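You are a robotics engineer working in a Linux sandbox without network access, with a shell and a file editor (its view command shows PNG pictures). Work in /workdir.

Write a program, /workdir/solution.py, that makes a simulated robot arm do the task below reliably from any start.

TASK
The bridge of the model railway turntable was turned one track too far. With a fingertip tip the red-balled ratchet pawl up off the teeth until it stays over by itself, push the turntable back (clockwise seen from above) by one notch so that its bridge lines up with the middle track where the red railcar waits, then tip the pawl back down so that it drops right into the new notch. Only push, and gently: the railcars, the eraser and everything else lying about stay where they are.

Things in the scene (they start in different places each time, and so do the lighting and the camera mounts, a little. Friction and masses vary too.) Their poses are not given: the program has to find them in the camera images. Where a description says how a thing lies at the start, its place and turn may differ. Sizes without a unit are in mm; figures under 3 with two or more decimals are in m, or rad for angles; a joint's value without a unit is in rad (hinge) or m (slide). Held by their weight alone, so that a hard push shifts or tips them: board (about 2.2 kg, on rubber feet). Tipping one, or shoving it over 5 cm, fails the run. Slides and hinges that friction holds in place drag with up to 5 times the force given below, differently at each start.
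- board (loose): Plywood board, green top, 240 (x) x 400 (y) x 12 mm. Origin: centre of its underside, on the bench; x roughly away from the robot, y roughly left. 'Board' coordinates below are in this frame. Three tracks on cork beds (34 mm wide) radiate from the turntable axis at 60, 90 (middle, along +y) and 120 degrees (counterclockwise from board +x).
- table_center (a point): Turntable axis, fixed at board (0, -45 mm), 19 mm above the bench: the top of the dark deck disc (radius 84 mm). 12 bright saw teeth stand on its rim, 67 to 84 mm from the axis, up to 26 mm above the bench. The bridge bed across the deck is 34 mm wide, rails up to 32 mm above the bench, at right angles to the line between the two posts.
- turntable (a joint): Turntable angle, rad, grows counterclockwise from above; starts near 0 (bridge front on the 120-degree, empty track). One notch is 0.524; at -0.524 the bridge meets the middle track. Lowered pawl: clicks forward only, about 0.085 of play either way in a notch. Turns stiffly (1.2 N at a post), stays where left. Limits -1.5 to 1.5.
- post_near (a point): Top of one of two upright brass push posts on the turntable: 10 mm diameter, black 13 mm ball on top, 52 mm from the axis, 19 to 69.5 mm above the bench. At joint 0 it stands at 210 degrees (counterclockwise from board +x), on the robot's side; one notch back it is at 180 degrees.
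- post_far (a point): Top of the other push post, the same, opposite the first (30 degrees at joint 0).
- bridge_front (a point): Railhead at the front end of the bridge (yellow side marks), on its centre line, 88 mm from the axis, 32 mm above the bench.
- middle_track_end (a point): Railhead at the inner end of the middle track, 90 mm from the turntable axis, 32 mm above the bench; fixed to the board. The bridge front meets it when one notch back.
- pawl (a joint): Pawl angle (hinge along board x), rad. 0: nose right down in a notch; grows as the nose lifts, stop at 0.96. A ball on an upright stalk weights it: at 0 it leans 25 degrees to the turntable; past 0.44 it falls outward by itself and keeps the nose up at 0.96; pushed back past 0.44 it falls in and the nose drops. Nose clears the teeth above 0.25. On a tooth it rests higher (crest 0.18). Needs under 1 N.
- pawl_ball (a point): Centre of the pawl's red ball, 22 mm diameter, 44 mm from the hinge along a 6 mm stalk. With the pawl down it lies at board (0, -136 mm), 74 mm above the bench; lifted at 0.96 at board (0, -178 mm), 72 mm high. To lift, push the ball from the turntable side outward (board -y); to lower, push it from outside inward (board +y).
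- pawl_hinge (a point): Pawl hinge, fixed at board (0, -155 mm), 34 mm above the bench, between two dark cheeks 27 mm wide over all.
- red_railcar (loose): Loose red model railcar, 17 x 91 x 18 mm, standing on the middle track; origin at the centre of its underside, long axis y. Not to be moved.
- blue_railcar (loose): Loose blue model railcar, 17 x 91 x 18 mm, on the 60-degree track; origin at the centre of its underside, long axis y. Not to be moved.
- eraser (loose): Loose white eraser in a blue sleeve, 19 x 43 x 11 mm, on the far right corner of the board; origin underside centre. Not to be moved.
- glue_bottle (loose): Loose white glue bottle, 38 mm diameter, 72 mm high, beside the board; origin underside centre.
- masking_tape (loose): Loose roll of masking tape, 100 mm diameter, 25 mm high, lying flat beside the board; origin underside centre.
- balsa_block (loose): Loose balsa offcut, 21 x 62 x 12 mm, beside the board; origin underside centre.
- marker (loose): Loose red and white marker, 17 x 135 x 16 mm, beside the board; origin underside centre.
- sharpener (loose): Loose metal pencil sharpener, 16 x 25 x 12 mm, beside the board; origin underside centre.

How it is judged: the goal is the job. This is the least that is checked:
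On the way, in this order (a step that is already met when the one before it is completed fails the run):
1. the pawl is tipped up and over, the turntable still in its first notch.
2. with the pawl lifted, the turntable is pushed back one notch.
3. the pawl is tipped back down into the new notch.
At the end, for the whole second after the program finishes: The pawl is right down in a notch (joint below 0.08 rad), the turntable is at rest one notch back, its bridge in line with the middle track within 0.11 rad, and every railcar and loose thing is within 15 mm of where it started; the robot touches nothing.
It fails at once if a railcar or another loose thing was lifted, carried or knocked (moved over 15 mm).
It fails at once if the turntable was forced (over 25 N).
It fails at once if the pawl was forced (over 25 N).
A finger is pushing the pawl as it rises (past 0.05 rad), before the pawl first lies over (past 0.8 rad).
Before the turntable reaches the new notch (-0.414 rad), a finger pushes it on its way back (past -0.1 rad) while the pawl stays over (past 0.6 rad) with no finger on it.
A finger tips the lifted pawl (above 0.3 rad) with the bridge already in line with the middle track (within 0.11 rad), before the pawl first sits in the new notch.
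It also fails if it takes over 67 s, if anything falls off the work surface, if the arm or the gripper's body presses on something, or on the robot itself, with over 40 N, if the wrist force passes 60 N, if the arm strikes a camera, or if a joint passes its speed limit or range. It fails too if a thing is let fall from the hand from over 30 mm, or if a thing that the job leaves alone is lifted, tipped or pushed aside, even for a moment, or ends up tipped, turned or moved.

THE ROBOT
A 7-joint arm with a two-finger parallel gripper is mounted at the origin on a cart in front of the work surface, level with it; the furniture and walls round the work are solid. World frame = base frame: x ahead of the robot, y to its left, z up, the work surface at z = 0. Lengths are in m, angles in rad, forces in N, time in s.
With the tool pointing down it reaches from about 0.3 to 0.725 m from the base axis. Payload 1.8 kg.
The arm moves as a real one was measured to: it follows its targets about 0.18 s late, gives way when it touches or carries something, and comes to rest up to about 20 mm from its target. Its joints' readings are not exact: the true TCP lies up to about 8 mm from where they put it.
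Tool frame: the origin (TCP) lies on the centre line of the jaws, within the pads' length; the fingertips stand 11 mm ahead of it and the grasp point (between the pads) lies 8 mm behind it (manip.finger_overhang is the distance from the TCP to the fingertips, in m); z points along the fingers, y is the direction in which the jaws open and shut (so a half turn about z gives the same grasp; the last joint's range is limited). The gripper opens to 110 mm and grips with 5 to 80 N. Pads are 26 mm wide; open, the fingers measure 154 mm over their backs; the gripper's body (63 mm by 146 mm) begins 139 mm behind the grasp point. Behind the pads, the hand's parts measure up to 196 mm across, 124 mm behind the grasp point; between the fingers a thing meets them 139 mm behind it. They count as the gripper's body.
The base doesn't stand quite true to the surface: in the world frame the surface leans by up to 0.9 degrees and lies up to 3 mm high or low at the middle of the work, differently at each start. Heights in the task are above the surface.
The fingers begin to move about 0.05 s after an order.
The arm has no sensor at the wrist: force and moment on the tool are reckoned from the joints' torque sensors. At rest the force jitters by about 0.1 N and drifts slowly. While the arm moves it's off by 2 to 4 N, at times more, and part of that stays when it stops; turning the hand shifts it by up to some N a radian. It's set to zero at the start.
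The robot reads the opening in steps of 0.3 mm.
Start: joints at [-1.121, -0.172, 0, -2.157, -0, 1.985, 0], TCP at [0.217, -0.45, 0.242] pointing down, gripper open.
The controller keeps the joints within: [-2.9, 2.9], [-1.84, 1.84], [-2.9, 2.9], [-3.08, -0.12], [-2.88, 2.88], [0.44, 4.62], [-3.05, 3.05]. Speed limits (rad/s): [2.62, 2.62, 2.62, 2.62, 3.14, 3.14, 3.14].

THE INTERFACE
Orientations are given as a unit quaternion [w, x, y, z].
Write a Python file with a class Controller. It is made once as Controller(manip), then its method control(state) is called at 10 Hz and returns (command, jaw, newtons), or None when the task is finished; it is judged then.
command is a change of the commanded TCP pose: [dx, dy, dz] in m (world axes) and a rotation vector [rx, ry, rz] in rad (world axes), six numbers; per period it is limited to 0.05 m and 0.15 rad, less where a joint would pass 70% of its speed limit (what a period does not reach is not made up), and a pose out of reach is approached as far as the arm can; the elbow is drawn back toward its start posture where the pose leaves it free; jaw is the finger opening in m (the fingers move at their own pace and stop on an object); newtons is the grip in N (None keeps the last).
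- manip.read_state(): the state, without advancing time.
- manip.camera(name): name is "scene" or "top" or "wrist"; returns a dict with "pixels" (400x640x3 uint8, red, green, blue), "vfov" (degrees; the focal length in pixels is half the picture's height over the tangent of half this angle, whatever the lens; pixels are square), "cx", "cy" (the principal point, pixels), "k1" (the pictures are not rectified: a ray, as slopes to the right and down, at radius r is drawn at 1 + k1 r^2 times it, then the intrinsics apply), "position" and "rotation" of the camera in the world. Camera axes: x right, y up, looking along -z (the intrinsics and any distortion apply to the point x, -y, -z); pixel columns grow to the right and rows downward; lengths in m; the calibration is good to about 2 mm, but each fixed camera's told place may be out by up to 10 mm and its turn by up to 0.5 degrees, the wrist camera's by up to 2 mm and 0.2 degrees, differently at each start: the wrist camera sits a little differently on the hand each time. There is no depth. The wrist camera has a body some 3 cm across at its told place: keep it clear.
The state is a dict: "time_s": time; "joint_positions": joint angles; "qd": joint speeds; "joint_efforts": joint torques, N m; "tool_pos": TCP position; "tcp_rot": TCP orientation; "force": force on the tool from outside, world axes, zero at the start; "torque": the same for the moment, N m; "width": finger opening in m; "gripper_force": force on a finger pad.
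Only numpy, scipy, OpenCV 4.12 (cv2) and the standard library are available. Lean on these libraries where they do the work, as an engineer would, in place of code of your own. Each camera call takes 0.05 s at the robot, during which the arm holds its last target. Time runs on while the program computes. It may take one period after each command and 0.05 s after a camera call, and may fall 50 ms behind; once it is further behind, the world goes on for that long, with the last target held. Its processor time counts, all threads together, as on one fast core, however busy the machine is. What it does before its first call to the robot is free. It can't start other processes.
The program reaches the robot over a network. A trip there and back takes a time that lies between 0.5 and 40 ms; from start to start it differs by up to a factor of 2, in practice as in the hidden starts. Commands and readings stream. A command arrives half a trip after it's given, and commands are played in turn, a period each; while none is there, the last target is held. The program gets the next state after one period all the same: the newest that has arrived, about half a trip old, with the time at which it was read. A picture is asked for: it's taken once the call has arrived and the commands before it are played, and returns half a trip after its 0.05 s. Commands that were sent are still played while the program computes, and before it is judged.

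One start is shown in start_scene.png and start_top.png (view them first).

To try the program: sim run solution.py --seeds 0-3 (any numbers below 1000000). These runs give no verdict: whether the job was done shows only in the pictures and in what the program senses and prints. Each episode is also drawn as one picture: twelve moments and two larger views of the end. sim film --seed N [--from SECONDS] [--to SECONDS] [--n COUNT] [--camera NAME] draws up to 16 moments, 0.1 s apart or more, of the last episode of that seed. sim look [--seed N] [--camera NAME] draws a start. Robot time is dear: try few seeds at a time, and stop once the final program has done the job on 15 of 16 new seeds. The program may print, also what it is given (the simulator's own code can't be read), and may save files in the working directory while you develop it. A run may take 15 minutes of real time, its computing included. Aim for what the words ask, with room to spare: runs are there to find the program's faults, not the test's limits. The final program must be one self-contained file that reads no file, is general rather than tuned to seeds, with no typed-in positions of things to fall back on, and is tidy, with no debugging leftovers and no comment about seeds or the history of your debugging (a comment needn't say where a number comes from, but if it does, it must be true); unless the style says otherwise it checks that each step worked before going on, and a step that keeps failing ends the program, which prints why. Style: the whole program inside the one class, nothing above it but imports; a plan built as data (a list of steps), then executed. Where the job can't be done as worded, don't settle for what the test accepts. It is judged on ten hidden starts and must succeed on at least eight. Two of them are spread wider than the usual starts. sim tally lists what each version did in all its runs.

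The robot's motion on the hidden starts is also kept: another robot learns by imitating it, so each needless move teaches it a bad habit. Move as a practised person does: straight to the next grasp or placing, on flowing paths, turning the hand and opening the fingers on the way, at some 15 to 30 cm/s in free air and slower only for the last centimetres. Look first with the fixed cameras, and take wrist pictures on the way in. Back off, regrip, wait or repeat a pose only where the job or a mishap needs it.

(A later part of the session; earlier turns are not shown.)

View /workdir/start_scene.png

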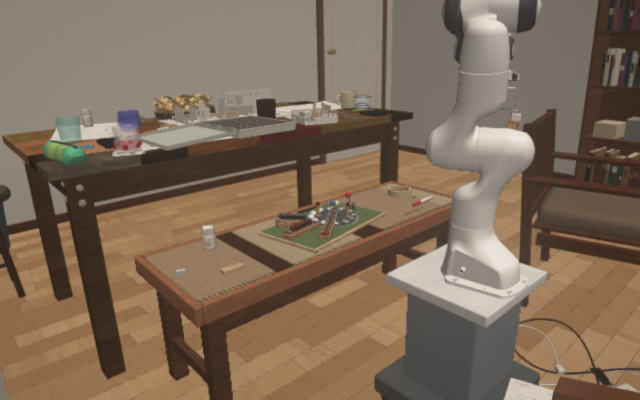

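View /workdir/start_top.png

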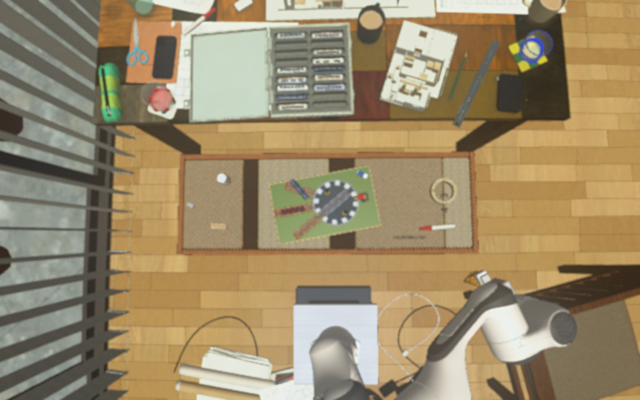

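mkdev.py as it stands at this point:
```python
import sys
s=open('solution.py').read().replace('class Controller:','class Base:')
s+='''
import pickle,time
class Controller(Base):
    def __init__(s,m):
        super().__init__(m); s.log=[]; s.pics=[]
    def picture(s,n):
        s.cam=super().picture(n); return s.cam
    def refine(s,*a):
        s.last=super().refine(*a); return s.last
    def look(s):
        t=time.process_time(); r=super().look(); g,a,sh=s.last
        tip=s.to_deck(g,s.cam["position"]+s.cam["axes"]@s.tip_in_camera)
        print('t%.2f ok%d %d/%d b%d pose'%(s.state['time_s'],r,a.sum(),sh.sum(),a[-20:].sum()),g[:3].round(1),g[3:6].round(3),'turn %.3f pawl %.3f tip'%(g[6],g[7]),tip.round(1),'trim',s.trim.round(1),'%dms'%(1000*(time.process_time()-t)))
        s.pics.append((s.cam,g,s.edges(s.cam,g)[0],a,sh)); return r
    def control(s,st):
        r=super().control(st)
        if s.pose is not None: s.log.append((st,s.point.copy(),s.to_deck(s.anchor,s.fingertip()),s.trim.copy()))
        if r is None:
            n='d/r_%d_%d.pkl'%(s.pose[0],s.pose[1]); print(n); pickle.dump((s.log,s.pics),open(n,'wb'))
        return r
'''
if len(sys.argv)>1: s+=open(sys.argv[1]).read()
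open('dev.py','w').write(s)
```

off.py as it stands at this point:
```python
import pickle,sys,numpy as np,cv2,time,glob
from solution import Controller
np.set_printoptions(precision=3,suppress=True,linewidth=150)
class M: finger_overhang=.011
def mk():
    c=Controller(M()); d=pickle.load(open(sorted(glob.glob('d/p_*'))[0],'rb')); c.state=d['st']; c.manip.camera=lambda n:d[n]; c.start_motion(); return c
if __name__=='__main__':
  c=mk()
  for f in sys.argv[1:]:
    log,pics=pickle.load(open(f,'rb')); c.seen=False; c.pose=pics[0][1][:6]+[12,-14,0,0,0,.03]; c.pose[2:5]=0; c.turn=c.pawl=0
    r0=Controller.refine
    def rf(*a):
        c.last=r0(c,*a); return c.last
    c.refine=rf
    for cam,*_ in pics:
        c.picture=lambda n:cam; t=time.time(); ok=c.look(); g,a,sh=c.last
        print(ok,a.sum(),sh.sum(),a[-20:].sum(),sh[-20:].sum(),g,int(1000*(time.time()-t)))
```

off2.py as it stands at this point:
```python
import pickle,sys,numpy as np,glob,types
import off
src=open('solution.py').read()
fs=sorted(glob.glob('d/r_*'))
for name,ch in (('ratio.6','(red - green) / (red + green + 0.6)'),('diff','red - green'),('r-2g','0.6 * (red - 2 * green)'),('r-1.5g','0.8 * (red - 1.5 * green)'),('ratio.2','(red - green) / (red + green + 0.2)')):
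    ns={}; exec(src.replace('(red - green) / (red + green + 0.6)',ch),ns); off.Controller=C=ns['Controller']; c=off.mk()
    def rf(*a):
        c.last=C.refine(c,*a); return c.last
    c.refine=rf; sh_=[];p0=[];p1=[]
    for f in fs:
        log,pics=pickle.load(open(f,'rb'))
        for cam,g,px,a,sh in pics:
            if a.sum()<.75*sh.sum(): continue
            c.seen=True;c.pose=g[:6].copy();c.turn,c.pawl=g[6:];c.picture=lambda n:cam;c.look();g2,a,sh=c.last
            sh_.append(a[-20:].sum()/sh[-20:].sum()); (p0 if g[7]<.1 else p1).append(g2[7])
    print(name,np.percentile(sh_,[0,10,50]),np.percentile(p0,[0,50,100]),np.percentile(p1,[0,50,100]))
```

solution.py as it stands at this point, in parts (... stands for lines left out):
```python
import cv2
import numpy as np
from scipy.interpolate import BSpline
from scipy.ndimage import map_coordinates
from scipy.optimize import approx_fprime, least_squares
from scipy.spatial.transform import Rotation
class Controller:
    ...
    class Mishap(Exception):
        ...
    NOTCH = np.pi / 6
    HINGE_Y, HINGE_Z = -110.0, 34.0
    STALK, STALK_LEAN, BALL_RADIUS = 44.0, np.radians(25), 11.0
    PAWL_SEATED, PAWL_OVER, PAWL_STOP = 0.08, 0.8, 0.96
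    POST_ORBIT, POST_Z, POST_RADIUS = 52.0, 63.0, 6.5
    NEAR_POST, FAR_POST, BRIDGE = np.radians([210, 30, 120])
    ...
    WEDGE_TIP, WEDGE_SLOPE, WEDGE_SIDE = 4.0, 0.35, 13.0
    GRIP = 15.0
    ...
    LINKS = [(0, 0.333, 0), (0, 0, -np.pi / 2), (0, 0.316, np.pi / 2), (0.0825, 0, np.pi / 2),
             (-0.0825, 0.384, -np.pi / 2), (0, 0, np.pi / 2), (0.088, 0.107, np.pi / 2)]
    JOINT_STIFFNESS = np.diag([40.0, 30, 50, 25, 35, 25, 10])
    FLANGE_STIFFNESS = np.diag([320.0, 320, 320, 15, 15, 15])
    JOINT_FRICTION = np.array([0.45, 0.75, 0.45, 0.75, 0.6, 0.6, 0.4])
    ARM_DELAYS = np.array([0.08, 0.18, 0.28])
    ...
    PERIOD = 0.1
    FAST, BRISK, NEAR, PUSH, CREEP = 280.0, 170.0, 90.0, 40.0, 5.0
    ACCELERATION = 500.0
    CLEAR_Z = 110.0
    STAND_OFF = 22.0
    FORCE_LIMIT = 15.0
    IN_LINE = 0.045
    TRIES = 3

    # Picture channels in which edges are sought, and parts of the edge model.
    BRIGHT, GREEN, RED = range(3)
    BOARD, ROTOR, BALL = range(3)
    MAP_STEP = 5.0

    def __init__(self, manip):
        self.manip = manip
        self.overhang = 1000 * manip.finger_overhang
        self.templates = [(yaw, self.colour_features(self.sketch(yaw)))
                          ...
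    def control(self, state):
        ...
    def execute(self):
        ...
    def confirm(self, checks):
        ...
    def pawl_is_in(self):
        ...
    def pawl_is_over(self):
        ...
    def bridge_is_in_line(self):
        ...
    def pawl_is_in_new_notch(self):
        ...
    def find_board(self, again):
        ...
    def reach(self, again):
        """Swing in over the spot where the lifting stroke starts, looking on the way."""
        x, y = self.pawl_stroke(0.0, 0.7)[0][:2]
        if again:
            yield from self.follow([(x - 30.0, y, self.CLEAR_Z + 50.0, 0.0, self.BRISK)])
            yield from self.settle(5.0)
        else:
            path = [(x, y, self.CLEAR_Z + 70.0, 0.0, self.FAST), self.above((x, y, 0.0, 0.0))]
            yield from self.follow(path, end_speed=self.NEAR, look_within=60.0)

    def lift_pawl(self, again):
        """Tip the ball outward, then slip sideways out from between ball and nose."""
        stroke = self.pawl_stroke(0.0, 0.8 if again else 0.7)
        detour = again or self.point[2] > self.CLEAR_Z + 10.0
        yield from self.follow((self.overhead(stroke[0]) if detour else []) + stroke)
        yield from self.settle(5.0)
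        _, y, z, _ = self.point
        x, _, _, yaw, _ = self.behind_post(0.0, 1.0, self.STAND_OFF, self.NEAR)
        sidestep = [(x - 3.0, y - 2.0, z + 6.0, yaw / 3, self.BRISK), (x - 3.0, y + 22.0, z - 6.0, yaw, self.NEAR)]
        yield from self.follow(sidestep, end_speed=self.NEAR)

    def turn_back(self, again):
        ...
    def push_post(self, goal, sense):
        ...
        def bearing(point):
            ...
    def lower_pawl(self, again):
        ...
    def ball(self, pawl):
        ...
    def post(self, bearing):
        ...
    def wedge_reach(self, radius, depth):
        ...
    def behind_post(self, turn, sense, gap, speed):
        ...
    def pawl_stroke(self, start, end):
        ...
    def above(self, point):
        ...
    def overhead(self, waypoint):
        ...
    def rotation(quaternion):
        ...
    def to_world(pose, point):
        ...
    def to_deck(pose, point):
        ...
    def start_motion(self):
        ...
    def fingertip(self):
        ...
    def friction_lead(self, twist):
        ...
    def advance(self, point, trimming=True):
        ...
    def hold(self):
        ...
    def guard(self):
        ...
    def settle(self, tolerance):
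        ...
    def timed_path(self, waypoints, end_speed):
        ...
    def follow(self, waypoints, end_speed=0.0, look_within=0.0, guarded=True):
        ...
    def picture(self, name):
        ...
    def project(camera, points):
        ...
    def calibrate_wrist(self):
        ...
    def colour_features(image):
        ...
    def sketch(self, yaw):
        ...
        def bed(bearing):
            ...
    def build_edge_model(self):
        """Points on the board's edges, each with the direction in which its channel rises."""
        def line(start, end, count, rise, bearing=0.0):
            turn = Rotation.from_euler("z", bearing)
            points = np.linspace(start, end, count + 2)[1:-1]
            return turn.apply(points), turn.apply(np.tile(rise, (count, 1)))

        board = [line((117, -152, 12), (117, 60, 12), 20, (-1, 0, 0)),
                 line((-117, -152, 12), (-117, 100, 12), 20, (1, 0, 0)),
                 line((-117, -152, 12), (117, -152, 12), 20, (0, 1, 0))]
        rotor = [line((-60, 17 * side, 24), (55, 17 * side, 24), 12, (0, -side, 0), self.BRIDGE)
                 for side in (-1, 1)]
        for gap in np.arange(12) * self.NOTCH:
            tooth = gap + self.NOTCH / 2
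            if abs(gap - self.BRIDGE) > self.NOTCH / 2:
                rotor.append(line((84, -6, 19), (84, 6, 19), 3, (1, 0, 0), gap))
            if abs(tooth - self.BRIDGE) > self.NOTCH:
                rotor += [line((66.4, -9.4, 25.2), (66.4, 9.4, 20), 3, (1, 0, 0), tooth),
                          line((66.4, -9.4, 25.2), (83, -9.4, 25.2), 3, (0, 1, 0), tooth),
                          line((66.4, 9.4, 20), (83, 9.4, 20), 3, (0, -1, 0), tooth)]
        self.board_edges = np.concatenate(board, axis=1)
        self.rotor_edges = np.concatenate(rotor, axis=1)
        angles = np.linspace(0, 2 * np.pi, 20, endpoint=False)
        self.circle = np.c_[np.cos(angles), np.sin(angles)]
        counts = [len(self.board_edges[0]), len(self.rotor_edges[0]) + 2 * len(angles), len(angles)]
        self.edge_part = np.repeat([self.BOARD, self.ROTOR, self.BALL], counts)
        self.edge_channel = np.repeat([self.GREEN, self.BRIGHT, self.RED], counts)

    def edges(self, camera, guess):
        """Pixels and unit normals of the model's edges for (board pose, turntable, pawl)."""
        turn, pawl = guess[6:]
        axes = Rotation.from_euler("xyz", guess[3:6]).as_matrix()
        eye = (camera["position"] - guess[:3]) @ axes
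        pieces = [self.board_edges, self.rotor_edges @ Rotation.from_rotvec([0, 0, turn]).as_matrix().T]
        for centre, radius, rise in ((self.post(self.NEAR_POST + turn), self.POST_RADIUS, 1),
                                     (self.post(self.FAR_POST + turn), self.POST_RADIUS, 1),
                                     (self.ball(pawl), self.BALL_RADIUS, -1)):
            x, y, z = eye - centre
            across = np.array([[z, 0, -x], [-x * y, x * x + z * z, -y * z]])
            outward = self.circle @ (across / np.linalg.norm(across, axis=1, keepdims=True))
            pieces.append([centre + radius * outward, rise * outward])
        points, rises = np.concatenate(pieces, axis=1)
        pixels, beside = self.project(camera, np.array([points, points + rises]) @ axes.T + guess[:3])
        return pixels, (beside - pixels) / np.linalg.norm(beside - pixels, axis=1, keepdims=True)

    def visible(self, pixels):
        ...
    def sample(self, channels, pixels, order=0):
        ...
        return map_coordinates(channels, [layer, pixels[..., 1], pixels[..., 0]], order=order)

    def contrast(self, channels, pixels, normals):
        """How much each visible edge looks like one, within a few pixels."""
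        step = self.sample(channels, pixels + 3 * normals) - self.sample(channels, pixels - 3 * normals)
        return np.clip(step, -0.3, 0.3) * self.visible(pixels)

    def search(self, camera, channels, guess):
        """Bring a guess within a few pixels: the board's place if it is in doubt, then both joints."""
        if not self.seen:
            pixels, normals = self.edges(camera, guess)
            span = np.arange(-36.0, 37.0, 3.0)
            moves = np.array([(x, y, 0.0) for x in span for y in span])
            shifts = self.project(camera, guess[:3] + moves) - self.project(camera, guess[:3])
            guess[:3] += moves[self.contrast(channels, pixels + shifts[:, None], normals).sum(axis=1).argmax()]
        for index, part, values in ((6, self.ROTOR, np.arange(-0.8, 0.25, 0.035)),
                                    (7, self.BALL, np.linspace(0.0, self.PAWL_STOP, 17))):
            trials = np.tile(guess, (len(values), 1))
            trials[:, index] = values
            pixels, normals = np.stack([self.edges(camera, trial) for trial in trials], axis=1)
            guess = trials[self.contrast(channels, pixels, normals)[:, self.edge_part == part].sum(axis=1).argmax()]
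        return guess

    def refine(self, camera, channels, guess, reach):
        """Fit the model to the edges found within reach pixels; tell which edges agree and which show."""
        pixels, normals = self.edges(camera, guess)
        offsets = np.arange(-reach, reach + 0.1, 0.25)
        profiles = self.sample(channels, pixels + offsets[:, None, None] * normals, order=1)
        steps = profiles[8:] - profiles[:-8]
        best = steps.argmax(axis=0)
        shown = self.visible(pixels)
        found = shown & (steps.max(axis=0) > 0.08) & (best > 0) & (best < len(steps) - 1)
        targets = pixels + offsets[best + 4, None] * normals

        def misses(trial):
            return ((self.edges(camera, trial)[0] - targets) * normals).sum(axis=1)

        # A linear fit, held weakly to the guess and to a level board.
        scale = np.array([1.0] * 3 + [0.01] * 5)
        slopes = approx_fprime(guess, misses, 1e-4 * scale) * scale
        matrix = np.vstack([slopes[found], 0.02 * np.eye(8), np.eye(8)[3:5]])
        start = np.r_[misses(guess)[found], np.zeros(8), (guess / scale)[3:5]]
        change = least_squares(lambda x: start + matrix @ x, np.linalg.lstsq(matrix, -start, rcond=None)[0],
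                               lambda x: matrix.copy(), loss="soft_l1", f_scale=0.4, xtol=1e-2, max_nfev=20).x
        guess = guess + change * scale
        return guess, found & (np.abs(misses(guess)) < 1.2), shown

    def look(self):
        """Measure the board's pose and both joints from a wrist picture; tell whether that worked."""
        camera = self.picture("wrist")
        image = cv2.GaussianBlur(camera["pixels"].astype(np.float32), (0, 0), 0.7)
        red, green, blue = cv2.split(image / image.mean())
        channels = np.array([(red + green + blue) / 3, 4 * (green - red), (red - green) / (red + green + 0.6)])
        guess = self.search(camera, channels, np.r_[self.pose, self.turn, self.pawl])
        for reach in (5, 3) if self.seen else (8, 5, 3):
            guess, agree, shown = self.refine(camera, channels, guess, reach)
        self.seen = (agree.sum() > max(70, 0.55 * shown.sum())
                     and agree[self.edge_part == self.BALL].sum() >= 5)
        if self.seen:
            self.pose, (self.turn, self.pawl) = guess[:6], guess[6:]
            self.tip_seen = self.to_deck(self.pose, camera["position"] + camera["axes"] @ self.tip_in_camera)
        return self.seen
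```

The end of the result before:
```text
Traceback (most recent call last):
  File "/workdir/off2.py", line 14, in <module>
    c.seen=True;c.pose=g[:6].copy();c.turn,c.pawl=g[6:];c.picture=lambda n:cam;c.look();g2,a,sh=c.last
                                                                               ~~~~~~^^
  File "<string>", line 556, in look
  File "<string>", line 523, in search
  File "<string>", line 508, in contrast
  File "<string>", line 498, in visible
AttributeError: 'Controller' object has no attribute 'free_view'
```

```bash
cd /workdir; sed -i 's/c.start_motion(); return c/c.start_motion(); c.calibrate_wrist(); return c/' off.py; OMP_NUM_THREADS=1 python3 off2.py
```

```text
ratio.6 [0.55  0.65  0.846] [0.007 0.02  0.047] [0.954 1.024 1.092]
diff [0.5   0.667 0.85 ] [0.004 0.02  0.043] [0.956 1.021 1.084]
r-2g [0.75 0.95 1.  ] [0.012 0.02  0.038] [0.969 1.016 1.067]
r-1.5g [0.6 0.9 1. ] [0.01  0.019 0.038] [0.967 1.018 1.074]
ratio.2 [0.45 0.65 0.8 ] [0.007 0.021 0.047] [0.954 1.025 1.094]
```

```bash
cd /workdir; sed -i 's|(red - green) / (red + green + 0.6)|0.6 * (red - 2 * green)|' solution.py
cat > off3.py <<'E'
import pickle,numpy as np,glob,off,time
from solution import Controller as C
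np.set_printoptions(precision=3,suppress=True,linewidth=170)
rg=np.random.default_rng(0); c=off.mk()
def light(cam):
    x=cam['pixels']*rg.uniform(.55,1.4)*rg.uniform(.87,1.13,3)+rg.uniform(0,15)+rg.normal(0,3,cam['pixels'].shape)
    return dict(cam,pixels=np.clip(x,0,255).astype(np.uint8))
bad=n=0;E=[]
for f in sorted(glob.glob('d/r_*')):
    log,pics=pickle.load(open(f,'rb'))
    for i,(cam,g,px,a,sh) in enumerate(pics[:7]):
        if a.sum()<.75*sh.sum(): continue
        for k in range(6 if i<2 else 2):
            c.seen=i>=2; s=np.array([3,3,2,.005,.005,.01]) if c.seen else np.array([28,28,6,0,0,.055])
            c.pose=g[:6]+rg.uniform(-1,1,6)*s
            if not c.seen: c.pose[3:5]=0
            c.turn=c.pawl=0.; cm=light(cam); c.picture=lambda n:cm; ok=c.look(); n+=1
            e=abs(np.r_[c.pose,c.turn,c.pawl]-g)
            if ok: E.append(e)
            else: bad+=1; print(f,i,e)
print(bad,n,np.max(E,0),np.percentile(E,95,0))
c=off.mk(); S=[]
for f in sorted(glob.glob('d/p_*')):
    d=pickle.load(open(f,'rb')); P=[]
    for k in range(5):
        cm=light(d['top']) if k else d['top']; c.manip.camera=lambda n:cm; list(c.find_board(False)); P.append(c.pose)
    print(P[0],np.ptp(P,0))
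E
OMP_NUM_THREADS=1 python3 off3.py;  OMP_NUM_THREADS=1 python3 twin.py 1 12; python3 mkdev.py; sim run dev.py --seeds 3-6
```

```text
d/r_533_134.pkl 1 [ 2.666 19.758  0.02   0.012  0.001  0.049  0.015  0.022]
d/r_536_131.pkl 3 [2.603 2.405 1.98  0.001 0.004 0.009 0.335 1.02 ]
d/r_556_-61.pkl 2 [2.978 1.742 0.557 0.003 0.003 0.    0.024 0.953]
d/r_556_-61.pkl 2 [2.375 1.999 0.109 0.002 0.004 0.002 0.024 0.953]
d/r_556_-61.pkl 3 [0.499 2.468 0.176 0.001 0.004 0.006 0.025 0.969]
d/r_556_-61.pkl 6 [2.963 0.91  1.867 0.005 0.001 0.002 0.799 1.035]
d/r_556_-62.pkl 3 [2.413 1.643 1.717 0.002 0.    0.008 0.316 1.026]
d/r_559_46.pkl 1 [13.982 17.27   4.387  0.012  0.005  0.051  0.016  0.021]
d/r_559_46.pkl 1 [17.627 26.824  0.392  0.012  0.005  0.001  0.016  0.021]
d/r_562_-145.pkl 0 [25.54  23.277  0.264  0.018  0.018  0.041  0.038  0.022]
d/r_562_-145.pkl 1 [18.747 27.657  1.327  0.014  0.016  0.042  0.035  0.02 ]
d/r_562_-145.pkl 4 [0.036 2.926 1.703 0.001 0.003 0.006 0.599 1.005]
12 152 [0.972 0.972 2.419 0.019 0.02  0.05  0.522 0.273] [0.295 0.31  0.616 0.004 0.011 0.007 0.008 0.026]
[ 500.    -115.       0.       0.       0.       0.052] [0. 0. 0. 0. 0. 0.]
[ 560.    -155.       0.       0.       0.       0.262] [0. 0. 0. 0. 0. 0.]
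[525.    145.      0.      0.      0.      0.052] [5. 0. 0. 0. 0. 0.]
[560.    -55.      0.      0.      0.     -0.209] [0. 0. 0. 0. 0. 0.]
[545.     55.      0.      0.      0.     -0.209] [0. 0. 0. 0. 0. 0.]
[510.    -95.      0.      0.      0.     -0.052] [0. 0. 0. 0. 0. 0.]
[505.    115.      0.      0.      0.      0.052] [0. 0. 0. 0. 0. 0.]
[550.     60.      0.      0.      0.      0.209] [0. 0. 0. 0. 0. 0.]
t13.2 load 1.2 turnerr -0.006 pawl 0.00 ballx 4.8 postx 1.7 depth 7.1..18.2 
t12.3 load 4.9 turnerr -0.007 pawl 0.00 ballx 8.1 postx 2.2 depth 6.1..17.4 
t12.9 load 2.2 turnerr -0.001 pawl 0.00 ballx 3.6 postx 3.1 depth 7.0..17.5 
t12.5 load 4.7 turnerr 0.000 pawl 0.00 ballx 5.2 postx 3.0 depth 6.0..17.1 
t13.2 load 4.4 turnerr 0.001 pawl 0.00 ballx 3.8 postx 2.2 depth 7.0..18.9 
t13.3 load 2.8 turnerr 0.001 pawl 0.00 ballx 2.2 postx 3.1 depth 6.3..18.4 
t12.6 load 7.0 turnerr -0.004 pawl 0.00 ballx 2.7 postx 3.1 depth 6.8..19.4 
t12.9 load 3.1 turnerr 0.002 pawl 0.00 ballx 4.9 postx 3.4 depth 6.8..19.1 
t12.7 load 2.9 turnerr 0.000 pawl 0.00 ballx 2.0 postx 3.8 depth 7.4..19.1 
t12.5 load 1.6 turnerr -0.007 pawl 0.00 ballx 4.3 postx 1.9 depth 6.3..17.0 
t13.4 load 3.5 turnerr -0.001 pawl 0.00 ballx 2.2 postx 1.7 depth 6.4..18.2 
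t13.0 load 4.7 turnerr 0.004 pawl 0.00 ballx 4.8 postx 2.3 depth 6.4..19.0 
seed 3: ran (13.7 s, 0.58 s of it while the program computed)
  peaks (forces smoothed over 0.04 s; joint_speed as a share of its limit): {'wrist_N': 4.1, 'joint_speed': 0.31}
  printed:
    t2.58 ok1 239/247 b20 pose [ 562.1 -147.8   -2.2] [-0.019 -0.018  0.23 ] turn -0.038 pawl 0.023 tip [-59.2 -78.4 162.3] trim [1.5 2.1 0.7] 289ms
    t3.18 ok1 171/181 b15 pose [ 561.6 -146.2   -1.4] [-0.016 -0.018  0.231] turn -0.036 pawl 0.014 tip [ -7.2 -55.9 129.2] trim [2.9 3.2 0.2] 112ms
    t6.05 ok1 220/228 b20 pose [ 562.4 -145.4   -1.5] [-0.018 -0.021  0.232] turn -0.038 pawl 1.000 tip [-39.4 -94.   66.4] trim [-5.1  3.9  4.9] 34ms
    t7.62 ok1 170/180 b19 pose [ 561.2 -144.6   -0. ] [-0.015 -0.017  0.231] turn -0.285 pawl 1.009 tip [-47.6 -26.8  51.1] trim [-2.5  3.1  4.2] 40ms
    t7.98 ok1 165/176 b20 pose [ 561.1 -144.7   -0. ] [-0.014 -0.017  0.23 ] turn -0.457 pawl 1.023 tip [-50.4 -17.9  51.4] trim [-2.5  3.1  4.2] 160ms
    t8.85 ok1 166/179 b20 pose [ 5.613e+02 -1.451e+02 -1.000e-01] [-0.016 -0.019  0.231] turn -0.517 pawl 1.021 tip [-53.6 -17.4  52.2] trim [-3.9  4.7  2.2] 57ms
    t12.32 ok1 228/247 b20 pose [ 561.9 -146.3   -2.7] [-0.022 -0.018  0.23 ] turn -0.517 pawl 0.020 tip [ -20.8 -126.3  126.2] trim [-5.4  1.8  5.9] 38ms
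    Done: turntable at -0.517 rad, pawl at 0.020 rad.
    d/r_561_-146.pkl
seed 4: ran (14.05 s, 0.47 s of it while the program computed)
  peaks (forces smoothed over 0.04 s; joint_speed as a share of its limit): {'wrist_N': 5.05, 'joint_speed': 0.27}
  printed:
    t2.96 ok1 240/251 b20 pose [559.8  44.4   2.1] [-0.012 -0.008 -0.247] turn 0.015 pawl 0.012 tip [ -40.1 -106.2  154.2] trim [1.1 3.1 0.8] 302ms
    t3.49 ok1 176/181 b19 pose [559.   46.3   3. ] [-0.01  -0.005 -0.246] turn 0.015 pawl 0.014 tip [ -8.5 -56.9 128.1] trim [4.  2.7 0. ] 116ms
    t6.27 ok1 218/227 b20 pose [559.2  46.5   3.4] [-0.012 -0.007 -0.246] turn 0.014 pawl 0.998 tip [-41.5 -87.8  68.6] trim [-4.7  2.9  4.2] 65ms
    t7.74 ok1 174/177 b20 pose [557.9  48.1   4. ] [-0.01  -0.004 -0.248] turn -0.325 pawl 1.018 tip [-47.  -27.3  47.6] trim [0.7 0.9 1. ] 76ms
    t7.92 ok1 174/177 b20 pose [557.7  48.1   4.2] [-0.008 -0.003 -0.247] turn -0.437 pawl 1.010 tip [-49.4 -21.8  47.5] trim [0.7 0.9 1. ] 70ms
    t9.09 ok1 175/177 b20 pose [557.7  48.    4.1] [-0.008 -0.003 -0.247] turn -0.525 pawl 1.010 tip [-50.1 -23.2  48. ] trim [-0.2  2.   2.6] 60ms
    t12.67 ok1 238/248 b20 pose [559.6  45.    1.9] [-0.017 -0.007 -0.246] turn -0.528 pawl 0.021 tip [ -23.6 -122.2  132.5] trim [-5.3  0.6  4.9] 63ms
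    Done: turntable at -0.528 rad, pawl at 0.021 rad.
    d/r_559_44.pkl
seed 5: ran (14.2 s, 0.4 s of it while the program computed)
  peaks (forces smoothed over 0.04 s; joint_speed as a share of its limit): {'wrist_N': 4.98, 'joint_speed': 0.28}
  printed:
    t3.06 ok1 241/251 b19 pose [ 5.134e+02  1.068e+02 -5.000e-01] [-0.003 -0.016  0.039] turn -0.041 pawl 0.019 tip [-41.3 -94.7 156.4] trim [0.9 3.2 0.9] 197ms
    t3.62 ok1 171/180 b16 pose [5.125e+02 1.089e+02 4.000e-01] [ 0.002 -0.013  0.04 ] turn -0.040 pawl 0.016 tip [ -6.4 -55.6 128.4] trim [ 2.9  3.6 -1.1] 37ms
    t6.39 ok1 215/226 b20 pose [5.129e+02 1.097e+02 5.000e-01] [-0.    -0.016  0.041] turn -0.042 pawl 1.009 tip [-41.  -87.3  68.9] trim [-4.9  2.6  4.3] 31ms
    t7.78 ok1 169/178 b20 pose [511.4 110.7   1.4] [ 0.003 -0.01   0.038] turn -0.268 pawl 1.017 tip [-47.8 -29.6  47.8] trim [-0.1  2.2  1.4] 32ms
    t8.15 ok1 170/179 b20 pose [511.1 110.5   1.6] [ 0.003 -0.011  0.039] turn -0.456 pawl 1.012 tip [-51.9 -20.2  47.9] trim [-0.1  2.2  1.4] 35ms
    t9.23 ok1 173/179 b20 pose [511.1 110.3   1.5] [ 0.003 -0.012  0.039] turn -0.528 pawl 1.020 tip [-51.9 -21.9  48.9] trim [0.  2.9 2.7] 57ms
    t12.81 ok1 235/248 b18 pose [513.7 107.7  -0.8] [-0.003 -0.015  0.041] turn -0.532 pawl 0.016 tip [ -23.8 -122.7  132.9] trim [-5.   0.8  4.9] 42ms
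    Done: turntable at -0.532 rad, pawl at 0.016 rad.
    d/r_513_107.pkl
seed 6: ran (13.45 s, 0.36 s of it while the program computed)
  peaks (forces smoothed over 0.04 s; joint_speed as a share of its limit): {'wrist_N': 4.17, 'joint_speed': 0.3}
  printed:
    t2.31 ok1 240/251 b18 pose [517.9 -94.7   3.6] [-0.019  0.003 -0.08 ] turn 0.052 pawl 0.022 tip [-48.1 -98.7 156.3] trim [1.2 2.6 0.8] 337ms
    t2.84 ok1 175/179 b18 pose [517.6 -92.8   4.7] [-0.014  0.005 -0.08 ] turn 0.053 pawl 0.014 tip [ -7.7 -57.7 127. ] trim [2.9 2.5 0.4] 43ms
    t5.61 ok1 219/230 b20 pose [518.5 -92.7   4.5] [-0.015  0.001 -0.078] turn 0.052 pawl 0.997 tip [-40.4 -89.2  68.9] trim [-4.   4.1  4.6] 84ms
    t7.17 ok1 175/178 b20 pose [517.3 -91.2   5.6] [-0.012  0.003 -0.079] turn -0.287 pawl 1.017 tip [-45.8 -26.2  49.5] trim [0.  1.3 2.1] 61ms
    t7.54 ok1 174/176 b20 pose [517.1 -91.1   5.8] [-0.012  0.004 -0.079] turn -0.441 pawl 1.014 tip [-49.  -18.7  49.5] trim [0.  1.3 2.1] 60ms
    t8.61 ok1 164/177 b20 pose [517.2 -91.3   5.7] [-0.012  0.002 -0.078] turn -0.521 pawl 1.013 tip [-51.3 -20.8  50.5] trim [-1.8  2.4  1.9] 82ms
    t12.07 ok1 237/247 b20 pose [518.1 -93.6   3.3] [-0.018  0.002 -0.079] turn -0.521 pawl 0.016 tip [ -20.1 -124.8  125.1] trim [-4.7  1.7  5.9] 40ms
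    Done: turntable at -0.521 rad, pawl at 0.016 rad.
    d/r_518_-93.pkl
seed 3 drawn, picture: /workdir/pics/film_21_3.png
seed 4 drawn, picture: /workdir/pics/film_21_4.png
seed 5 drawn, picture: /workdir/pics/film_21_5.png
seed 6 drawn, picture: /workdir/pics/film_21_6.png
4 run
```

```bash
cd /workdir; python3 - <<'E'
s=open('off3.py').read()
s=s.replace("def light","def rf(*a):\n    c.last=C.refine(c,*a); return c.last\nc.refine=rf\ndef light")
s=s.replace("            if ok: E.append(e)\n            else: bad+=1; print(f,i,e)","""            g2,a2,s2=c.last; e=abs(g2-g); info=(f,i,ok,a2.sum(),s2.sum(),a2[-20:].sum(),s2[-20:].sum(),g2-g,cm['pixels'].mean().round())
            if ok: E.append(e); F.append(a2.sum()/s2.sum())
            else: bad+=1
            if not ok or e[6]>.025 or e[7]>.08 or F[-1]<.75: print(*info)""").replace("E=[]","E=[];F=[]").split("c=off.mk(); S")[0]
open('off3.py','w').write(s)
E
OMP_NUM_THREADS=1 python3 off3.py
```

```text
d/r_518_-93.pkl 3 True 143 177 5 20 [ 0.014  0.091 -0.008  0.004 -0.004 -0.004  0.005 -0.081] 94.0
d/r_533_134.pkl 1 True 156 188 6 20 [-0.242 -0.19   0.031 -0.006  0.007  0.018 -0.018  0.225] 170.0
d/r_533_134.pkl 3 True 116 198 20 20 [ 0.27   0.376  0.01   0.007 -0.003 -0.002 -0.525  0.007] 158.0
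d/r_536_131.pkl 1 True 136 178 20 20 [ 0.044  0.119 -0.341  0.003 -0.001 -0.001 -0.523 -0.006] 105.0
d/r_556_-61.pkl 6 False 143 175 3 20 [ 0.004  0.014  0.104 -0.001 -0.     0.017 -0.017 -0.242] 94.0
d/r_556_-62.pkl 1 True 129 175 15 20 [ 0.196  0.042 -0.219  0.001 -0.003 -0.002 -0.521  0.002] 103.0
d/r_556_-62.pkl 1 False 155 178 4 20 [-0.061  0.011  0.166  0.     0.003 -0.001  0.001  0.156] 76.0
d/r_556_-62.pkl 1 False 155 178 2 20 [ 0.004 -0.051  0.449 -0.001  0.001 -0.002  0.002  0.223] 67.0
d/r_556_-62.pkl 3 False 153 177 3 20 [-0.045  0.05   0.122  0.001  0.001 -0.003  0.003 -0.167] 128.0
d/r_559_44.pkl 1 True 136 179 20 20 [ 0.125  0.03  -0.338  0.004 -0.004 -0.001 -0.522 -0.005] 68.0
d/r_559_46.pkl 1 False 167 189 3 20 [-0.006 -0.039  0.053 -0.002  0.    -0.    -0.     0.235] 141.0
d/r_561_-146.pkl 1 False 160 181 4 20 [-0.259  0.131 -0.356  0.002  0.005  0.    -0.001  0.291] 145.0
d/r_562_-145.pkl 1 False 158 184 3 20 [-0.045 -0.001  0.029  0.     0.002  0.001 -0.     0.145] 75.0
d/r_562_-145.pkl 1 False 155 184 2 20 [-0.04  -0.085  0.213 -0.001  0.004 -0.     0.001  0.138] 113.0
8 240 [0.485 0.569 1.323 0.007 0.02  0.018 0.525 0.225] [0.184 0.206 0.549 0.004 0.007 0.005 0.007 0.023]
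```

```bash
cd /workdir; python3 - <<'E'
s=open('solution.py').read()
def rep(a,b):
    global s
    assert s.count(a)==1,a
    s=s.replace(a,b)
rep("BOARD, ROTOR, BALL = range(3)","BOARD, RIM, BRIDGE_AND_POSTS, BALL = range(4)")
rep('''        rotor = [line((-60, 17 * side, 24), (55, 17 * side, 24), 12, (0, -side, 0), self.BRIDGE)
                 for side in (-1, 1)]
''','''        bridge = [line((-60, 17 * side, 24), (55, 17 * side, 24), 12, (0, -side, 0), self.BRIDGE)
                  for side in (-1, 1)]
        rim = []
''')
rep("rotor.append(","rim.append(")
rep('''                rotor += [line((66.4, -9.4, 25.2), (66.4, 9.4, 20), 3, (1, 0, 0), tooth),
                          line((66.4, -9.4, 25.2), (83, -9.4, 25.2), 3, (0, 1, 0), tooth),
                          line((66.4, 9.4, 20), (83, 9.4, 20), 3, (0, -1, 0), tooth)]
        self.board_edges = np.concatenate(board, axis=1)
        self.rotor_edges = np.concatenate(rotor, axis=1)
''','''                rim += [line((66.4, -9.4, 25.2), (66.4, 9.4, 20), 3, (1, 0, 0), tooth),
                        line((66.4, -9.4, 25.2), (83, -9.4, 25.2), 3, (0, 1, 0), tooth),
                        line((66.4, 9.4, 20), (83, 9.4, 20), 3, (0, -1, 0), tooth)]
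        board, rim, bridge = (np.concatenate(lines, axis=1) for lines in (board, rim, bridge))
        self.board_edges, self.rotor_edges = board, np.concatenate([rim, bridge], axis=1)
''')
a=s.index("        counts = ["); b=s.index("    def edges(")
s=s[:a]+'''        counts = [len(board[0]), len(rim[0]), len(bridge[0]) + 2 * len(angles), len(angles)]
        self.edge_part = np.repeat([self.BOARD, self.RIM, self.BRIDGE_AND_POSTS, self.BALL], counts)
        self.edge_channel = np.repeat([self.GREEN, self.BRIGHT, self.BRIGHT, self.RED], counts)

'''+s[b:]
a=s.index("    def search("); b=s.index("        pixels, normals = self.edges(camera, guess)\n        offsets")
s=s[:a]+'''    def search_place(self, camera, channels, guess):
        """Shift a guess over the bench to where the edges match best."""
        pixels, normals = self.edges(camera, guess)
        span = np.arange(-36.0, 37.0, 3.0)
        moves = np.array([(x, y, 0.0) for x in span for y in span])
        shifts = self.project(camera, guess[:3] + moves) - self.project(camera, guess[:3])
        scores = self.contrast(channels, pixels + shifts[:, None], normals).sum(axis=1)
        return np.r_[guess[:3] + moves[scores.argmax()], guess[3:]]

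    def search_joint(self, camera, channels, guess, index, values, part):
        """Give one entry of a guess the value at which a part's edges match best."""
        trials = np.tile(guess, (len(values), 1))
        trials[:, index] = values
        pixels, normals = np.stack([self.edges(camera, trial) for trial in trials], axis=1)
        return trials[self.contrast(channels, pixels, normals)[:, self.edge_part == part].sum(axis=1).argmax()]

    def refine(self, camera, channels, guess, reach, used=True):
        """Fit the model to the edges found within reach pixels; tell which edges agree and which show."""
'''+s[b:]
rep("shown = self.visible(pixels)\n","shown = self.visible(pixels) & used\n")
a=s.index("        guess = self.search(camera"); b=s.index("        if self.seen:\n            self.pose, (")
s=s[:a]+'''        guess = np.r_[self.pose, self.turn, self.pawl]
        if not self.seen:
            guess = self.search_place(camera, channels, guess)

        # The rim repeats at every notch: fit it first, then let bridge and posts tell which notch.
        within_notch = guess[6] + self.NOTCH * np.linspace(-0.5, 0.5, 13)
        guess = self.search_joint(camera, channels, guess, 6, within_notch, self.RIM)
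        for reach in (5,) if self.seen else (9, 5):
            guess, _, _ = self.refine(camera, channels, guess, reach, np.isin(self.edge_part, (self.BOARD, self.RIM)))
        notches = guess[6] + self.NOTCH * np.arange(-2, 3)
        guess = self.search_joint(camera, channels, guess, 6, notches, self.BRIDGE_AND_POSTS)
        guess = self.search_joint(camera, channels, guess, 7, np.linspace(0, self.PAWL_STOP, 17), self.BALL)
        for reach in (4, 3):
            guess, agree, shown = self.refine(camera, channels, guess, reach)

        agreeing, showing = (np.bincount(self.edge_part, weights=edges) for edges in (agree, shown))
        self.seen = bool(np.all(agreeing >= np.maximum(0.5 * showing, (5, 30, 15, 5))))
'''+s[b:]
open('solution.py','w').write(s)
E
OMP_NUM_THREADS=1 python3 off3.py; python3 off.py d/r_518_-93.pkl
```

```text
d/r_533_134.pkl 2 False 147 165 4 5 [ 0.521 -0.554  0.832 -0.002 -0.008  0.008 -0.009 -0.027] 72.0
d/r_536_131.pkl 1 False 154 181 18 20 [ 0.415 -0.143  0.336 -0.003 -0.015  0.014 -0.015 -0.001] 148.0
d/r_556_-61.pkl 6 False 139 176 3 20 [-0.004  0.066  0.081  0.003  0.001 -0.091  0.091 -0.056] 94.0
3 240 [0.348 0.535 1.223 0.006 0.017 0.014 0.015 0.028] [0.131 0.184 0.5   0.003 0.003 0.003 0.003 0.017]
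True 239 251 17 20 [517.924 -94.635   3.571  -0.019   0.003  -0.08    0.052   0.02 ] 225
True 177 179 20 20 [517.623 -92.749   4.896  -0.013   0.005  -0.08    0.053   0.013] 112
True 216 230 18 20 [518.535 -92.648   4.553  -0.015   0.001  -0.078   0.051   0.998] 149
True 174 178 20 20 [517.325 -91.162   5.562  -0.012   0.003  -0.079  -0.287   1.017] 80
True 173 176 20 20 [517.085 -91.055   5.78   -0.012   0.004  -0.079  -0.441   1.015] 60
True 165 177 20 20 [517.188 -91.326   5.656  -0.012   0.002  -0.078  -0.521   1.013] 52
True 236 247 19 20 [518.087 -93.612   3.341  -0.018   0.002  -0.078  -0.522   0.015] 48
```

```bash
cd /workdir; python3 - <<'E'
s=open('solution.py').read()
def rep(a,b):
    global s
    assert s.count(a)==1,a
    s=s.replace(a,b)
rep('''        # A linear fit, held weakly to the guess and to a level board.
''','''        # A linear fit, held weakly to the guess, to a level board and to its yaw as last seen.
''')
rep('''        matrix = np.vstack([slopes[found], 0.02 * np.eye(8), np.eye(8)[3:5]])
        start = np.r_[misses(guess)[found], np.zeros(8), (guess / scale)[3:5]]
''','''        holds = np.array([1.0, 1.0, 1.5 if self.seen else 0.0])
        tilt_and_yaw = (guess[3:6] - (0.0, 0.0, self.pose[5])) / scale[3:6]
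        matrix = np.vstack([slopes[found], 0.02 * np.eye(8), holds[:, None] * np.eye(8)[3:6]])
        start = np.r_[misses(guess)[found], np.zeros(8), holds * tilt_and_yaw]
''')
rep("np.maximum(0.5 * showing, (5, 30, 15, 5))","np.maximum(showing * (0.25, 0.6, 0.5, 0.5), (5, 30, 15, 5))")
open('solution.py','w').write(s)
E
OMP_NUM_THREADS=1 python3 off3.py; OMP_NUM_THREADS=1 python3 -m cProfile -s cumtime off.py d/r_518_-93.pkl | grep -E "True|False|solution.py|least_sq|approx|map_coord"
cat > f1.py <<'E'

class Controller(Controller):
    k=0;j=0;l=0
    def push_post(s,goal,sense):
        s.k+=1
        yield from super().push_post(goal-(.12 if s.k==1 else .09 if s.k==2 and 0 else 0),sense)
    def lift_pawl(s,again):
        if not again: s.pawl_stroke=lambda a,b:Base.pawl_stroke(s,a,.25)
        try: yield from super().lift_pawl(again)
        finally: s.__dict__.pop('pawl_stroke',None)
    def lower_pawl(s,again):
        if not again: s.pawl_stroke=lambda a,b:Base.pawl_stroke(s,a,.75)
        try: yield from super().lower_pawl(again)
        finally: s.__dict__.pop('pawl_stroke',None)
E
cat > f2.py <<'E'

class Controller(Controller):
    k=0
    def push_post(s,goal,sense):
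        s.k+=1
        yield from super().push_post(goal+(.2 if s.k==1 else 0),sense)
    def bridge_is_in_line(s): return s.fake or super().bridge_is_in_line()
    fake=True;n=0
    def lower_pawl(s,again):
        yield from super().lower_pawl(again); s.fake=False
    def look(s):
        s.n+=1
        return s.n>4 and super().look()
E
python3 mkdev.py f1.py; sim run dev.py --seeds 7; python3 mkdev.py f2.py; sim run dev.py --seeds 8
```

```text
d/r_533_134.pkl 2 False 145 165 4 5 [ 0.503 -0.63   0.948 -0.004 -0.007  0.007 -0.007 -0.023] 72.0
1 240 [0.415 0.535 1.223 0.006 0.017 0.014 0.015 0.028] [0.141 0.184 0.504 0.003 0.003 0.003 0.002 0.018]
True 239 251 17 20 [517.924 -94.635   3.571  -0.019   0.003  -0.08    0.052   0.02 ] 125
True 177 179 20 20 [517.612 -92.745   4.869  -0.013   0.006  -0.08    0.053   0.013] 61
True 218 230 20 20 [518.539 -92.651   4.568  -0.015   0.001  -0.078   0.052   0.998] 62
True 174 178 20 20 [517.325 -91.161   5.575  -0.011   0.003  -0.079  -0.287   1.017] 66
True 173 176 20 20 [517.098 -91.05    5.782  -0.012   0.004  -0.079  -0.441   1.015] 66
True 164 177 20 20 [517.196 -91.332   5.619  -0.012   0.002  -0.078  -0.52    1.015] 71
True 236 247 19 20 [518.092 -93.62    3.355  -0.018   0.002  -0.079  -0.521   0.015] 74
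        1    0.000    0.000    1.036    1.036 solution.py:1(<module>)
        7    0.023    0.003    0.521    0.074 solution.py:553(look)
       22    0.007    0.000    0.246    0.011 solution.py:527(refine)
      510    0.113    0.000    0.213    0.000 solution.py:481(edges)
       21    0.003    0.000    0.128    0.006 solution.py:520(search_joint)
      242    0.003    0.000    0.107    0.000 solution.py:538(misses)
       22    0.000    0.000    0.102    0.005 _optimize.py:970(approx_fprime)
       22    0.003    0.000    0.090    0.004 _numdiff.py:278(approx_derivative)
      110    0.002    0.000    0.073    0.001 _interpolation.py:374(map_coordinates)
       66    0.006    0.000    0.069    0.001 solution.py:501(sample)
       22    0.003    0.000    0.061    0.003 least_squares.py:266(least_squares)
       22    0.005    0.000    0.056    0.003 solution.py:506(contrast)
      513    0.037    0.000    0.047    0.000 solution.py:404(project)
        1    0.006    0.006    0.042    0.042 solution.py:511(search_place)
        1    0.000    0.000    0.030    0.030 solution.py:59(__init__)
       31    0.015    0.000    0.020    0.001 solution.py:432(sketch)
       44    0.001    0.000    0.014    0.000 solution.py:498(visible)
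     1020    0.006    0.000    0.007    0.000 solution.py:244(post)
        1    0.000    0.000    0.006    0.006 solution.py:452(build_edge_model)
      150    0.002    0.000    0.006    0.000 least_squares.py:234(loss_function)
       46    0.002    0.000    0.006    0.000 solution.py:454(line)
        1    0.000    0.000    0.005    0.005 least_squares.py:1(<module>)
       31    0.001    0.000    0.004    0.000 solution.py:426(colour_features)
      541    0.003    0.000    0.003    0.000 solution.py:239(ball)
      150    0.003    0.000    0.003    0.000 least_squares.py:195(soft_l1)
      150    0.001    0.000    0.002    0.000 least_squares.py:262(__call__)
       22    0.000    0.000    0.002    0.000 least_squares.py:102(prepare_bounds)
        1    0.000    0.000    0.002    0.002 solution.py:411(calibrate_wrist)
       22    0.000    0.000    0.002    0.000 least_squares.py:137(check_x_scale)
      124    0.002    0.000    0.002    0.000 solution.py:437(bed)
       75    0.001    0.000    0.001    0.000 solution.py:548(<lambda>)
        7    0.001    0.000    0.001    0.000 solution.py:291(to_deck)
        1    0.000    0.000    0.000    0.000 solution.py:297(start_motion)
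        2    0.000    0.000    0.000    0.000 solution.py:305(fingertip)
       75    0.000    0.000    0.000    0.000 solution.py:549(<lambda>)
        4    0.000    0.000    0.000    0.000 solution.py:283(rotation)
        1    0.000    0.000    0.000    0.000 solution.py:9(Controller)
       21    0.000    0.000    0.000    0.000 solution.py:574(<genexpr>)
       66    0.000    0.000    0.000    0.000 least_squares.py:103(<genexpr>)
       22    0.000    0.000    0.000    0.000 least_squares.py:113(check_tolerance)
       22    0.000    0.000    0.000    0.000 least_squares.py:226(construct_loss_function)
        4    0.000    0.000    0.000    0.000 solution.py:473(<genexpr>)
        1    0.000    0.000    0.000    0.000 solution.py:397(picture)
       66    0.000    0.000    0.000    0.000 least_squares.py:114(check)
       44    0.000    0.000    0.000    0.000 least_squares.py:257(__init__)
       22    0.000    0.000    0.000    0.000 least_squares.py:922(_dummy_hess)
        1    0.000    0.000    0.000    0.000 least_squares.py:255(_WrapArgsKwargs)
        1    0.000    0.000    0.000    0.000 solution.py:21(Mishap)
        1    0.000    0.000    0.000    0.000 argparse.py:1003(_StoreTrueAction)
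        1    0.000    0.000    0.000    0.000 argparse.py:1022(_StoreFalseAction)
seed 7: ran (30.17 s, 0.43 s of it while the program computed)
  peaks (forces smoothed over 0.04 s; joint_speed as a share of its limit): {'wrist_N': 5.33, 'joint_speed': 0.3}
  printed:
    t3.02 ok1 240/253 b20 pose [557.7  58.4   2.2] [-0.007 -0.019  0.158] turn -0.017 pawl 0.023 tip [-49.7 -90.  153. ] trim [1.1 2.9 0.8] 361ms
    t3.59 ok1 174/180 b18 pose [556.7  59.9   3.4] [-0.004 -0.015  0.159] turn -0.017 pawl 0.014 tip [ -7.2 -54.4 126.5] trim [ 3.1  3.3 -0.4] 143ms
    t6.07 ok1 217/224 b19 pose [557.   60.1   3.4] [-0.005 -0.02   0.159] turn -0.017 pawl 0.020 tip [-40.9 -71.3  69.3] trim [-6.   2.2  4.5] 64ms
    t6.25 ok1 215/220 b20 pose [557.1  60.1   3.6] [-0.006 -0.02   0.16 ] turn -0.017 pawl 0.021 tip [-46.  -62.2  66.2] trim [-4.8  2.3  4.2] 61ms
    t6.42 ok1 216/220 b20 pose [556.9  60.1   3.7] [-0.005 -0.02   0.16 ] turn -0.017 pawl 0.021 tip [-45.5 -58.4  65.5] trim [-3.6  1.7  3.9] 63ms
    Could not tip the pawl over: turntable at -0.017 rad, pawl at 0.021 rad.
    t10.81 ok1 213/225 b20 pose [557.2  60.1   2.9] [-0.007 -0.022  0.159] turn -0.018 pawl 1.004 tip [-40.5 -96.6  67.5] trim [-5.8  3.3  4.7] 87ms
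    t12.58 ok1 172/176 b20 pose [555.7  61.5   4.4] [-0.003 -0.015  0.157] turn -0.434 pawl 1.015 tip [-50.4 -21.1  48.3] trim [-0.4  2.4  2.4] 133ms
    t12.77 ok1 172/178 b20 pose [555.7  61.5   4.5] [-0.001 -0.017  0.159] turn -0.560 pawl 1.019 tip [-51.5 -14.5  48.4] trim [-0.4  2.4  2.4] 131ms
    t13.84 ok1 177/181 b20 pose [555.8  61.2   4.5] [-0.002 -0.018  0.159] turn -0.630 pawl 1.017 tip [-52.2 -16.4  50.2] trim [-2.   3.3  2.2] 232ms
    t14.02 ok1 184/188 b20 pose [555.9  61.2   4.5] [-0.001 -0.018  0.159] turn -0.629 pawl 1.008 tip [-53.4 -31.7  50.3] trim [-1.6  2.7  2.2] 74ms
    t14.19 ok1 190/197 b20 pose [556.   61.2   4.4] [-0.003 -0.018  0.159] turn -0.629 pawl 1.008 tip [-53.7 -38.2  50.3] trim [-1.4  3.2  2.2] 66ms
    Could not push the turntable back: turntable at -0.629 rad, pawl at 1.008 rad.
    t17.07 ok1 176/183 b19 pose [555.3  61.9   5. ] [-0.001 -0.024  0.161] turn -0.632 pawl 1.036 tip [-50.7  26.2  44.8] trim [0.  0.4 1.2] 65ms
    t18.24 ok1 173/178 b20 pose [555.3  61.4   4.9] [-0.002 -0.021  0.161] turn -0.547 pawl 1.032 tip [-50.4  19.1  47.7] trim [0.  0.4 1.2] 65ms
    t18.92 ok1 175/183 b20 pose [555.4  61.7   5. ] [-0.002 -0.024  0.161] turn -0.521 pawl 1.042 tip [-51.3  24.2  48.4] trim [-1.8 -0.8  2.9] 87ms
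    t24.69 ok1 233/249 b20 pose [557.5  58.8   1.2] [-0.011 -0.019  0.158] turn -0.519 pawl 0.988 tip [ -24.6 -145.9  133.3] trim [-6.   1.9  4.9] 130ms
    t24.87 ok1 239/251 b20 pose [557.7  58.7   1.2] [-0.011 -0.019  0.158] turn -0.519 pawl 0.991 tip [ -29.8 -144.2  135. ] trim [-5.3  2.   3.3] 69ms
    t25.04 ok1 242/251 b20 pose [557.7  58.6   1.3] [-0.012 -0.018  0.159] turn -0.519 pawl 0.988 tip [ -32.3 -143.5  130.5] trim [-3.9  2.   2.5] 66ms
    Could not tip the pawl down: turntable at -0.519 rad, pawl at 0.988 rad.
    t28.72 ok1 239/248 b20 pose [557.4  59.    1.6] [-0.011 -0.018  0.159] turn -0.520 pawl 0.021 tip [ -22.5 -123.8  131.2] trim [-5.9  1.1  5. ] 72ms
    Done: turntable at -0.520 rad, pawl at 0.021 rad.
    d/r_557_58.pkl
seed 7 drawn, picture: /workdir/pics/film_22_7.png
1 run
seed 8: ran (26.12 s, 0.38 s of it while the program computed)
  peaks (forces smoothed over 0.04 s; joint_speed as a share of its limit): {'wrist_N': 4.8, 'joint_speed': 0.28}
  printed:
    Could not reach over the turntable: the wrist camera does not make out the turntable and pawl.
    t3.98 ok1 231/235 b20 pose [ 525.5 -162.     2.1] [-0.021 -0.008 -0.397] turn -0.022 pawl 0.022 tip [-33.2 -63.4 159.1] trim [-1.5  2.6  0.9] 260ms
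    t7.62 ok1 214/229 b20 pose [ 525.5 -159.9    2.2] [-0.02  -0.007 -0.394] turn -0.020 pawl 0.997 tip [-40.5 -95.   68.8] trim [-3.5  5.7  4.4] 79ms
    t8.90 ok1 169/187 b18 pose [ 525.2 -158.7    3.2] [-0.021 -0.011 -0.398] turn -0.049 pawl 1.011 tip [-40.1 -39.   48.2] trim [0.6 2.6 1.6] 62ms
    t9.38 ok1 166/181 b20 pose [ 525.  -158.4    3.5] [-0.02  -0.01  -0.398] turn -0.252 pawl 1.012 tip [-46.8 -30.1  48.3] trim [0.6 2.6 1.6] 51ms
    t10.16 ok1 168/179 b20 pose [ 524.8 -158.6    3.4] [-0.016 -0.002 -0.4  ] turn -0.327 pawl 1.013 tip [-49.3 -27.8  48.4] trim [0.8 4.3 2.5] 79ms
    t13.73 ok1 243/248 b20 pose [ 525.8 -161.9    1.5] [-0.024 -0.006 -0.398] turn -0.330 pawl 0.100 tip [ -23.6 -123.7  132.5] trim [-4.9  2.7  4.9] 65ms
    t13.91 ok1 243/249 b19 pose [ 525.8 -162.     1.5] [-0.022 -0.006 -0.399] turn -0.330 pawl 0.096 tip [ -29.2 -122.5  134.2] trim [-4.3  2.6  3.3] 127ms
    t14.08 ok1 243/250 b18 pose [ 525.9 -162.1    1.5] [-0.024 -0.006 -0.399] turn -0.330 pawl 0.099 tip [ -31.8 -122.4  129.8] trim [-3.2  2.1  2.5] 58ms
    Could not tip the pawl down: turntable at -0.330 rad, pawl at 0.099 rad.
    t18.06 ok1 209/228 b20 pose [ 525.4 -159.9    2.2] [-0.02  -0.008 -0.393] turn -0.331 pawl 0.997 tip [-40.  -98.2  67.3] trim [-3.2  6.2  4.4] 95ms
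    t19.34 ok1 168/183 b20 pose [ 524.9 -158.7    3.3] [-0.017 -0.006 -0.396] turn -0.331 pawl 1.013 tip [-48.1 -28.1  48.6] trim [0.3 1.6 2.4] 79ms
    t20.32 ok1 163/176 b20 pose [ 524.9 -158.     3.7] [-0.019 -0.006 -0.399] turn -0.465 pawl 1.010 tip [-52.2 -19.6  48.5] trim [0.3 1.6 2.4] 61ms
    t21.09 ok1 165/178 b20 pose [ 524.8 -158.5    3.5] [-0.016 -0.002 -0.399] turn -0.524 pawl 1.015 tip [-52.2 -21.   49.4] trim [0.8 3.8 3.3] 59ms
    t24.67 ok1 230/248 b20 pose [ 525.7 -161.9    1.6] [-0.023 -0.007 -0.398] turn -0.527 pawl 0.012 tip [ -23.6 -123.6  132.5] trim [-4.9  2.7  4.9] 107ms
    Done: turntable at -0.527 rad, pawl at 0.012 rad.
    d/r_525_-161.pkl
seed 8 drawn, picture: /workdir/pics/film_23_8.png
1 run
```

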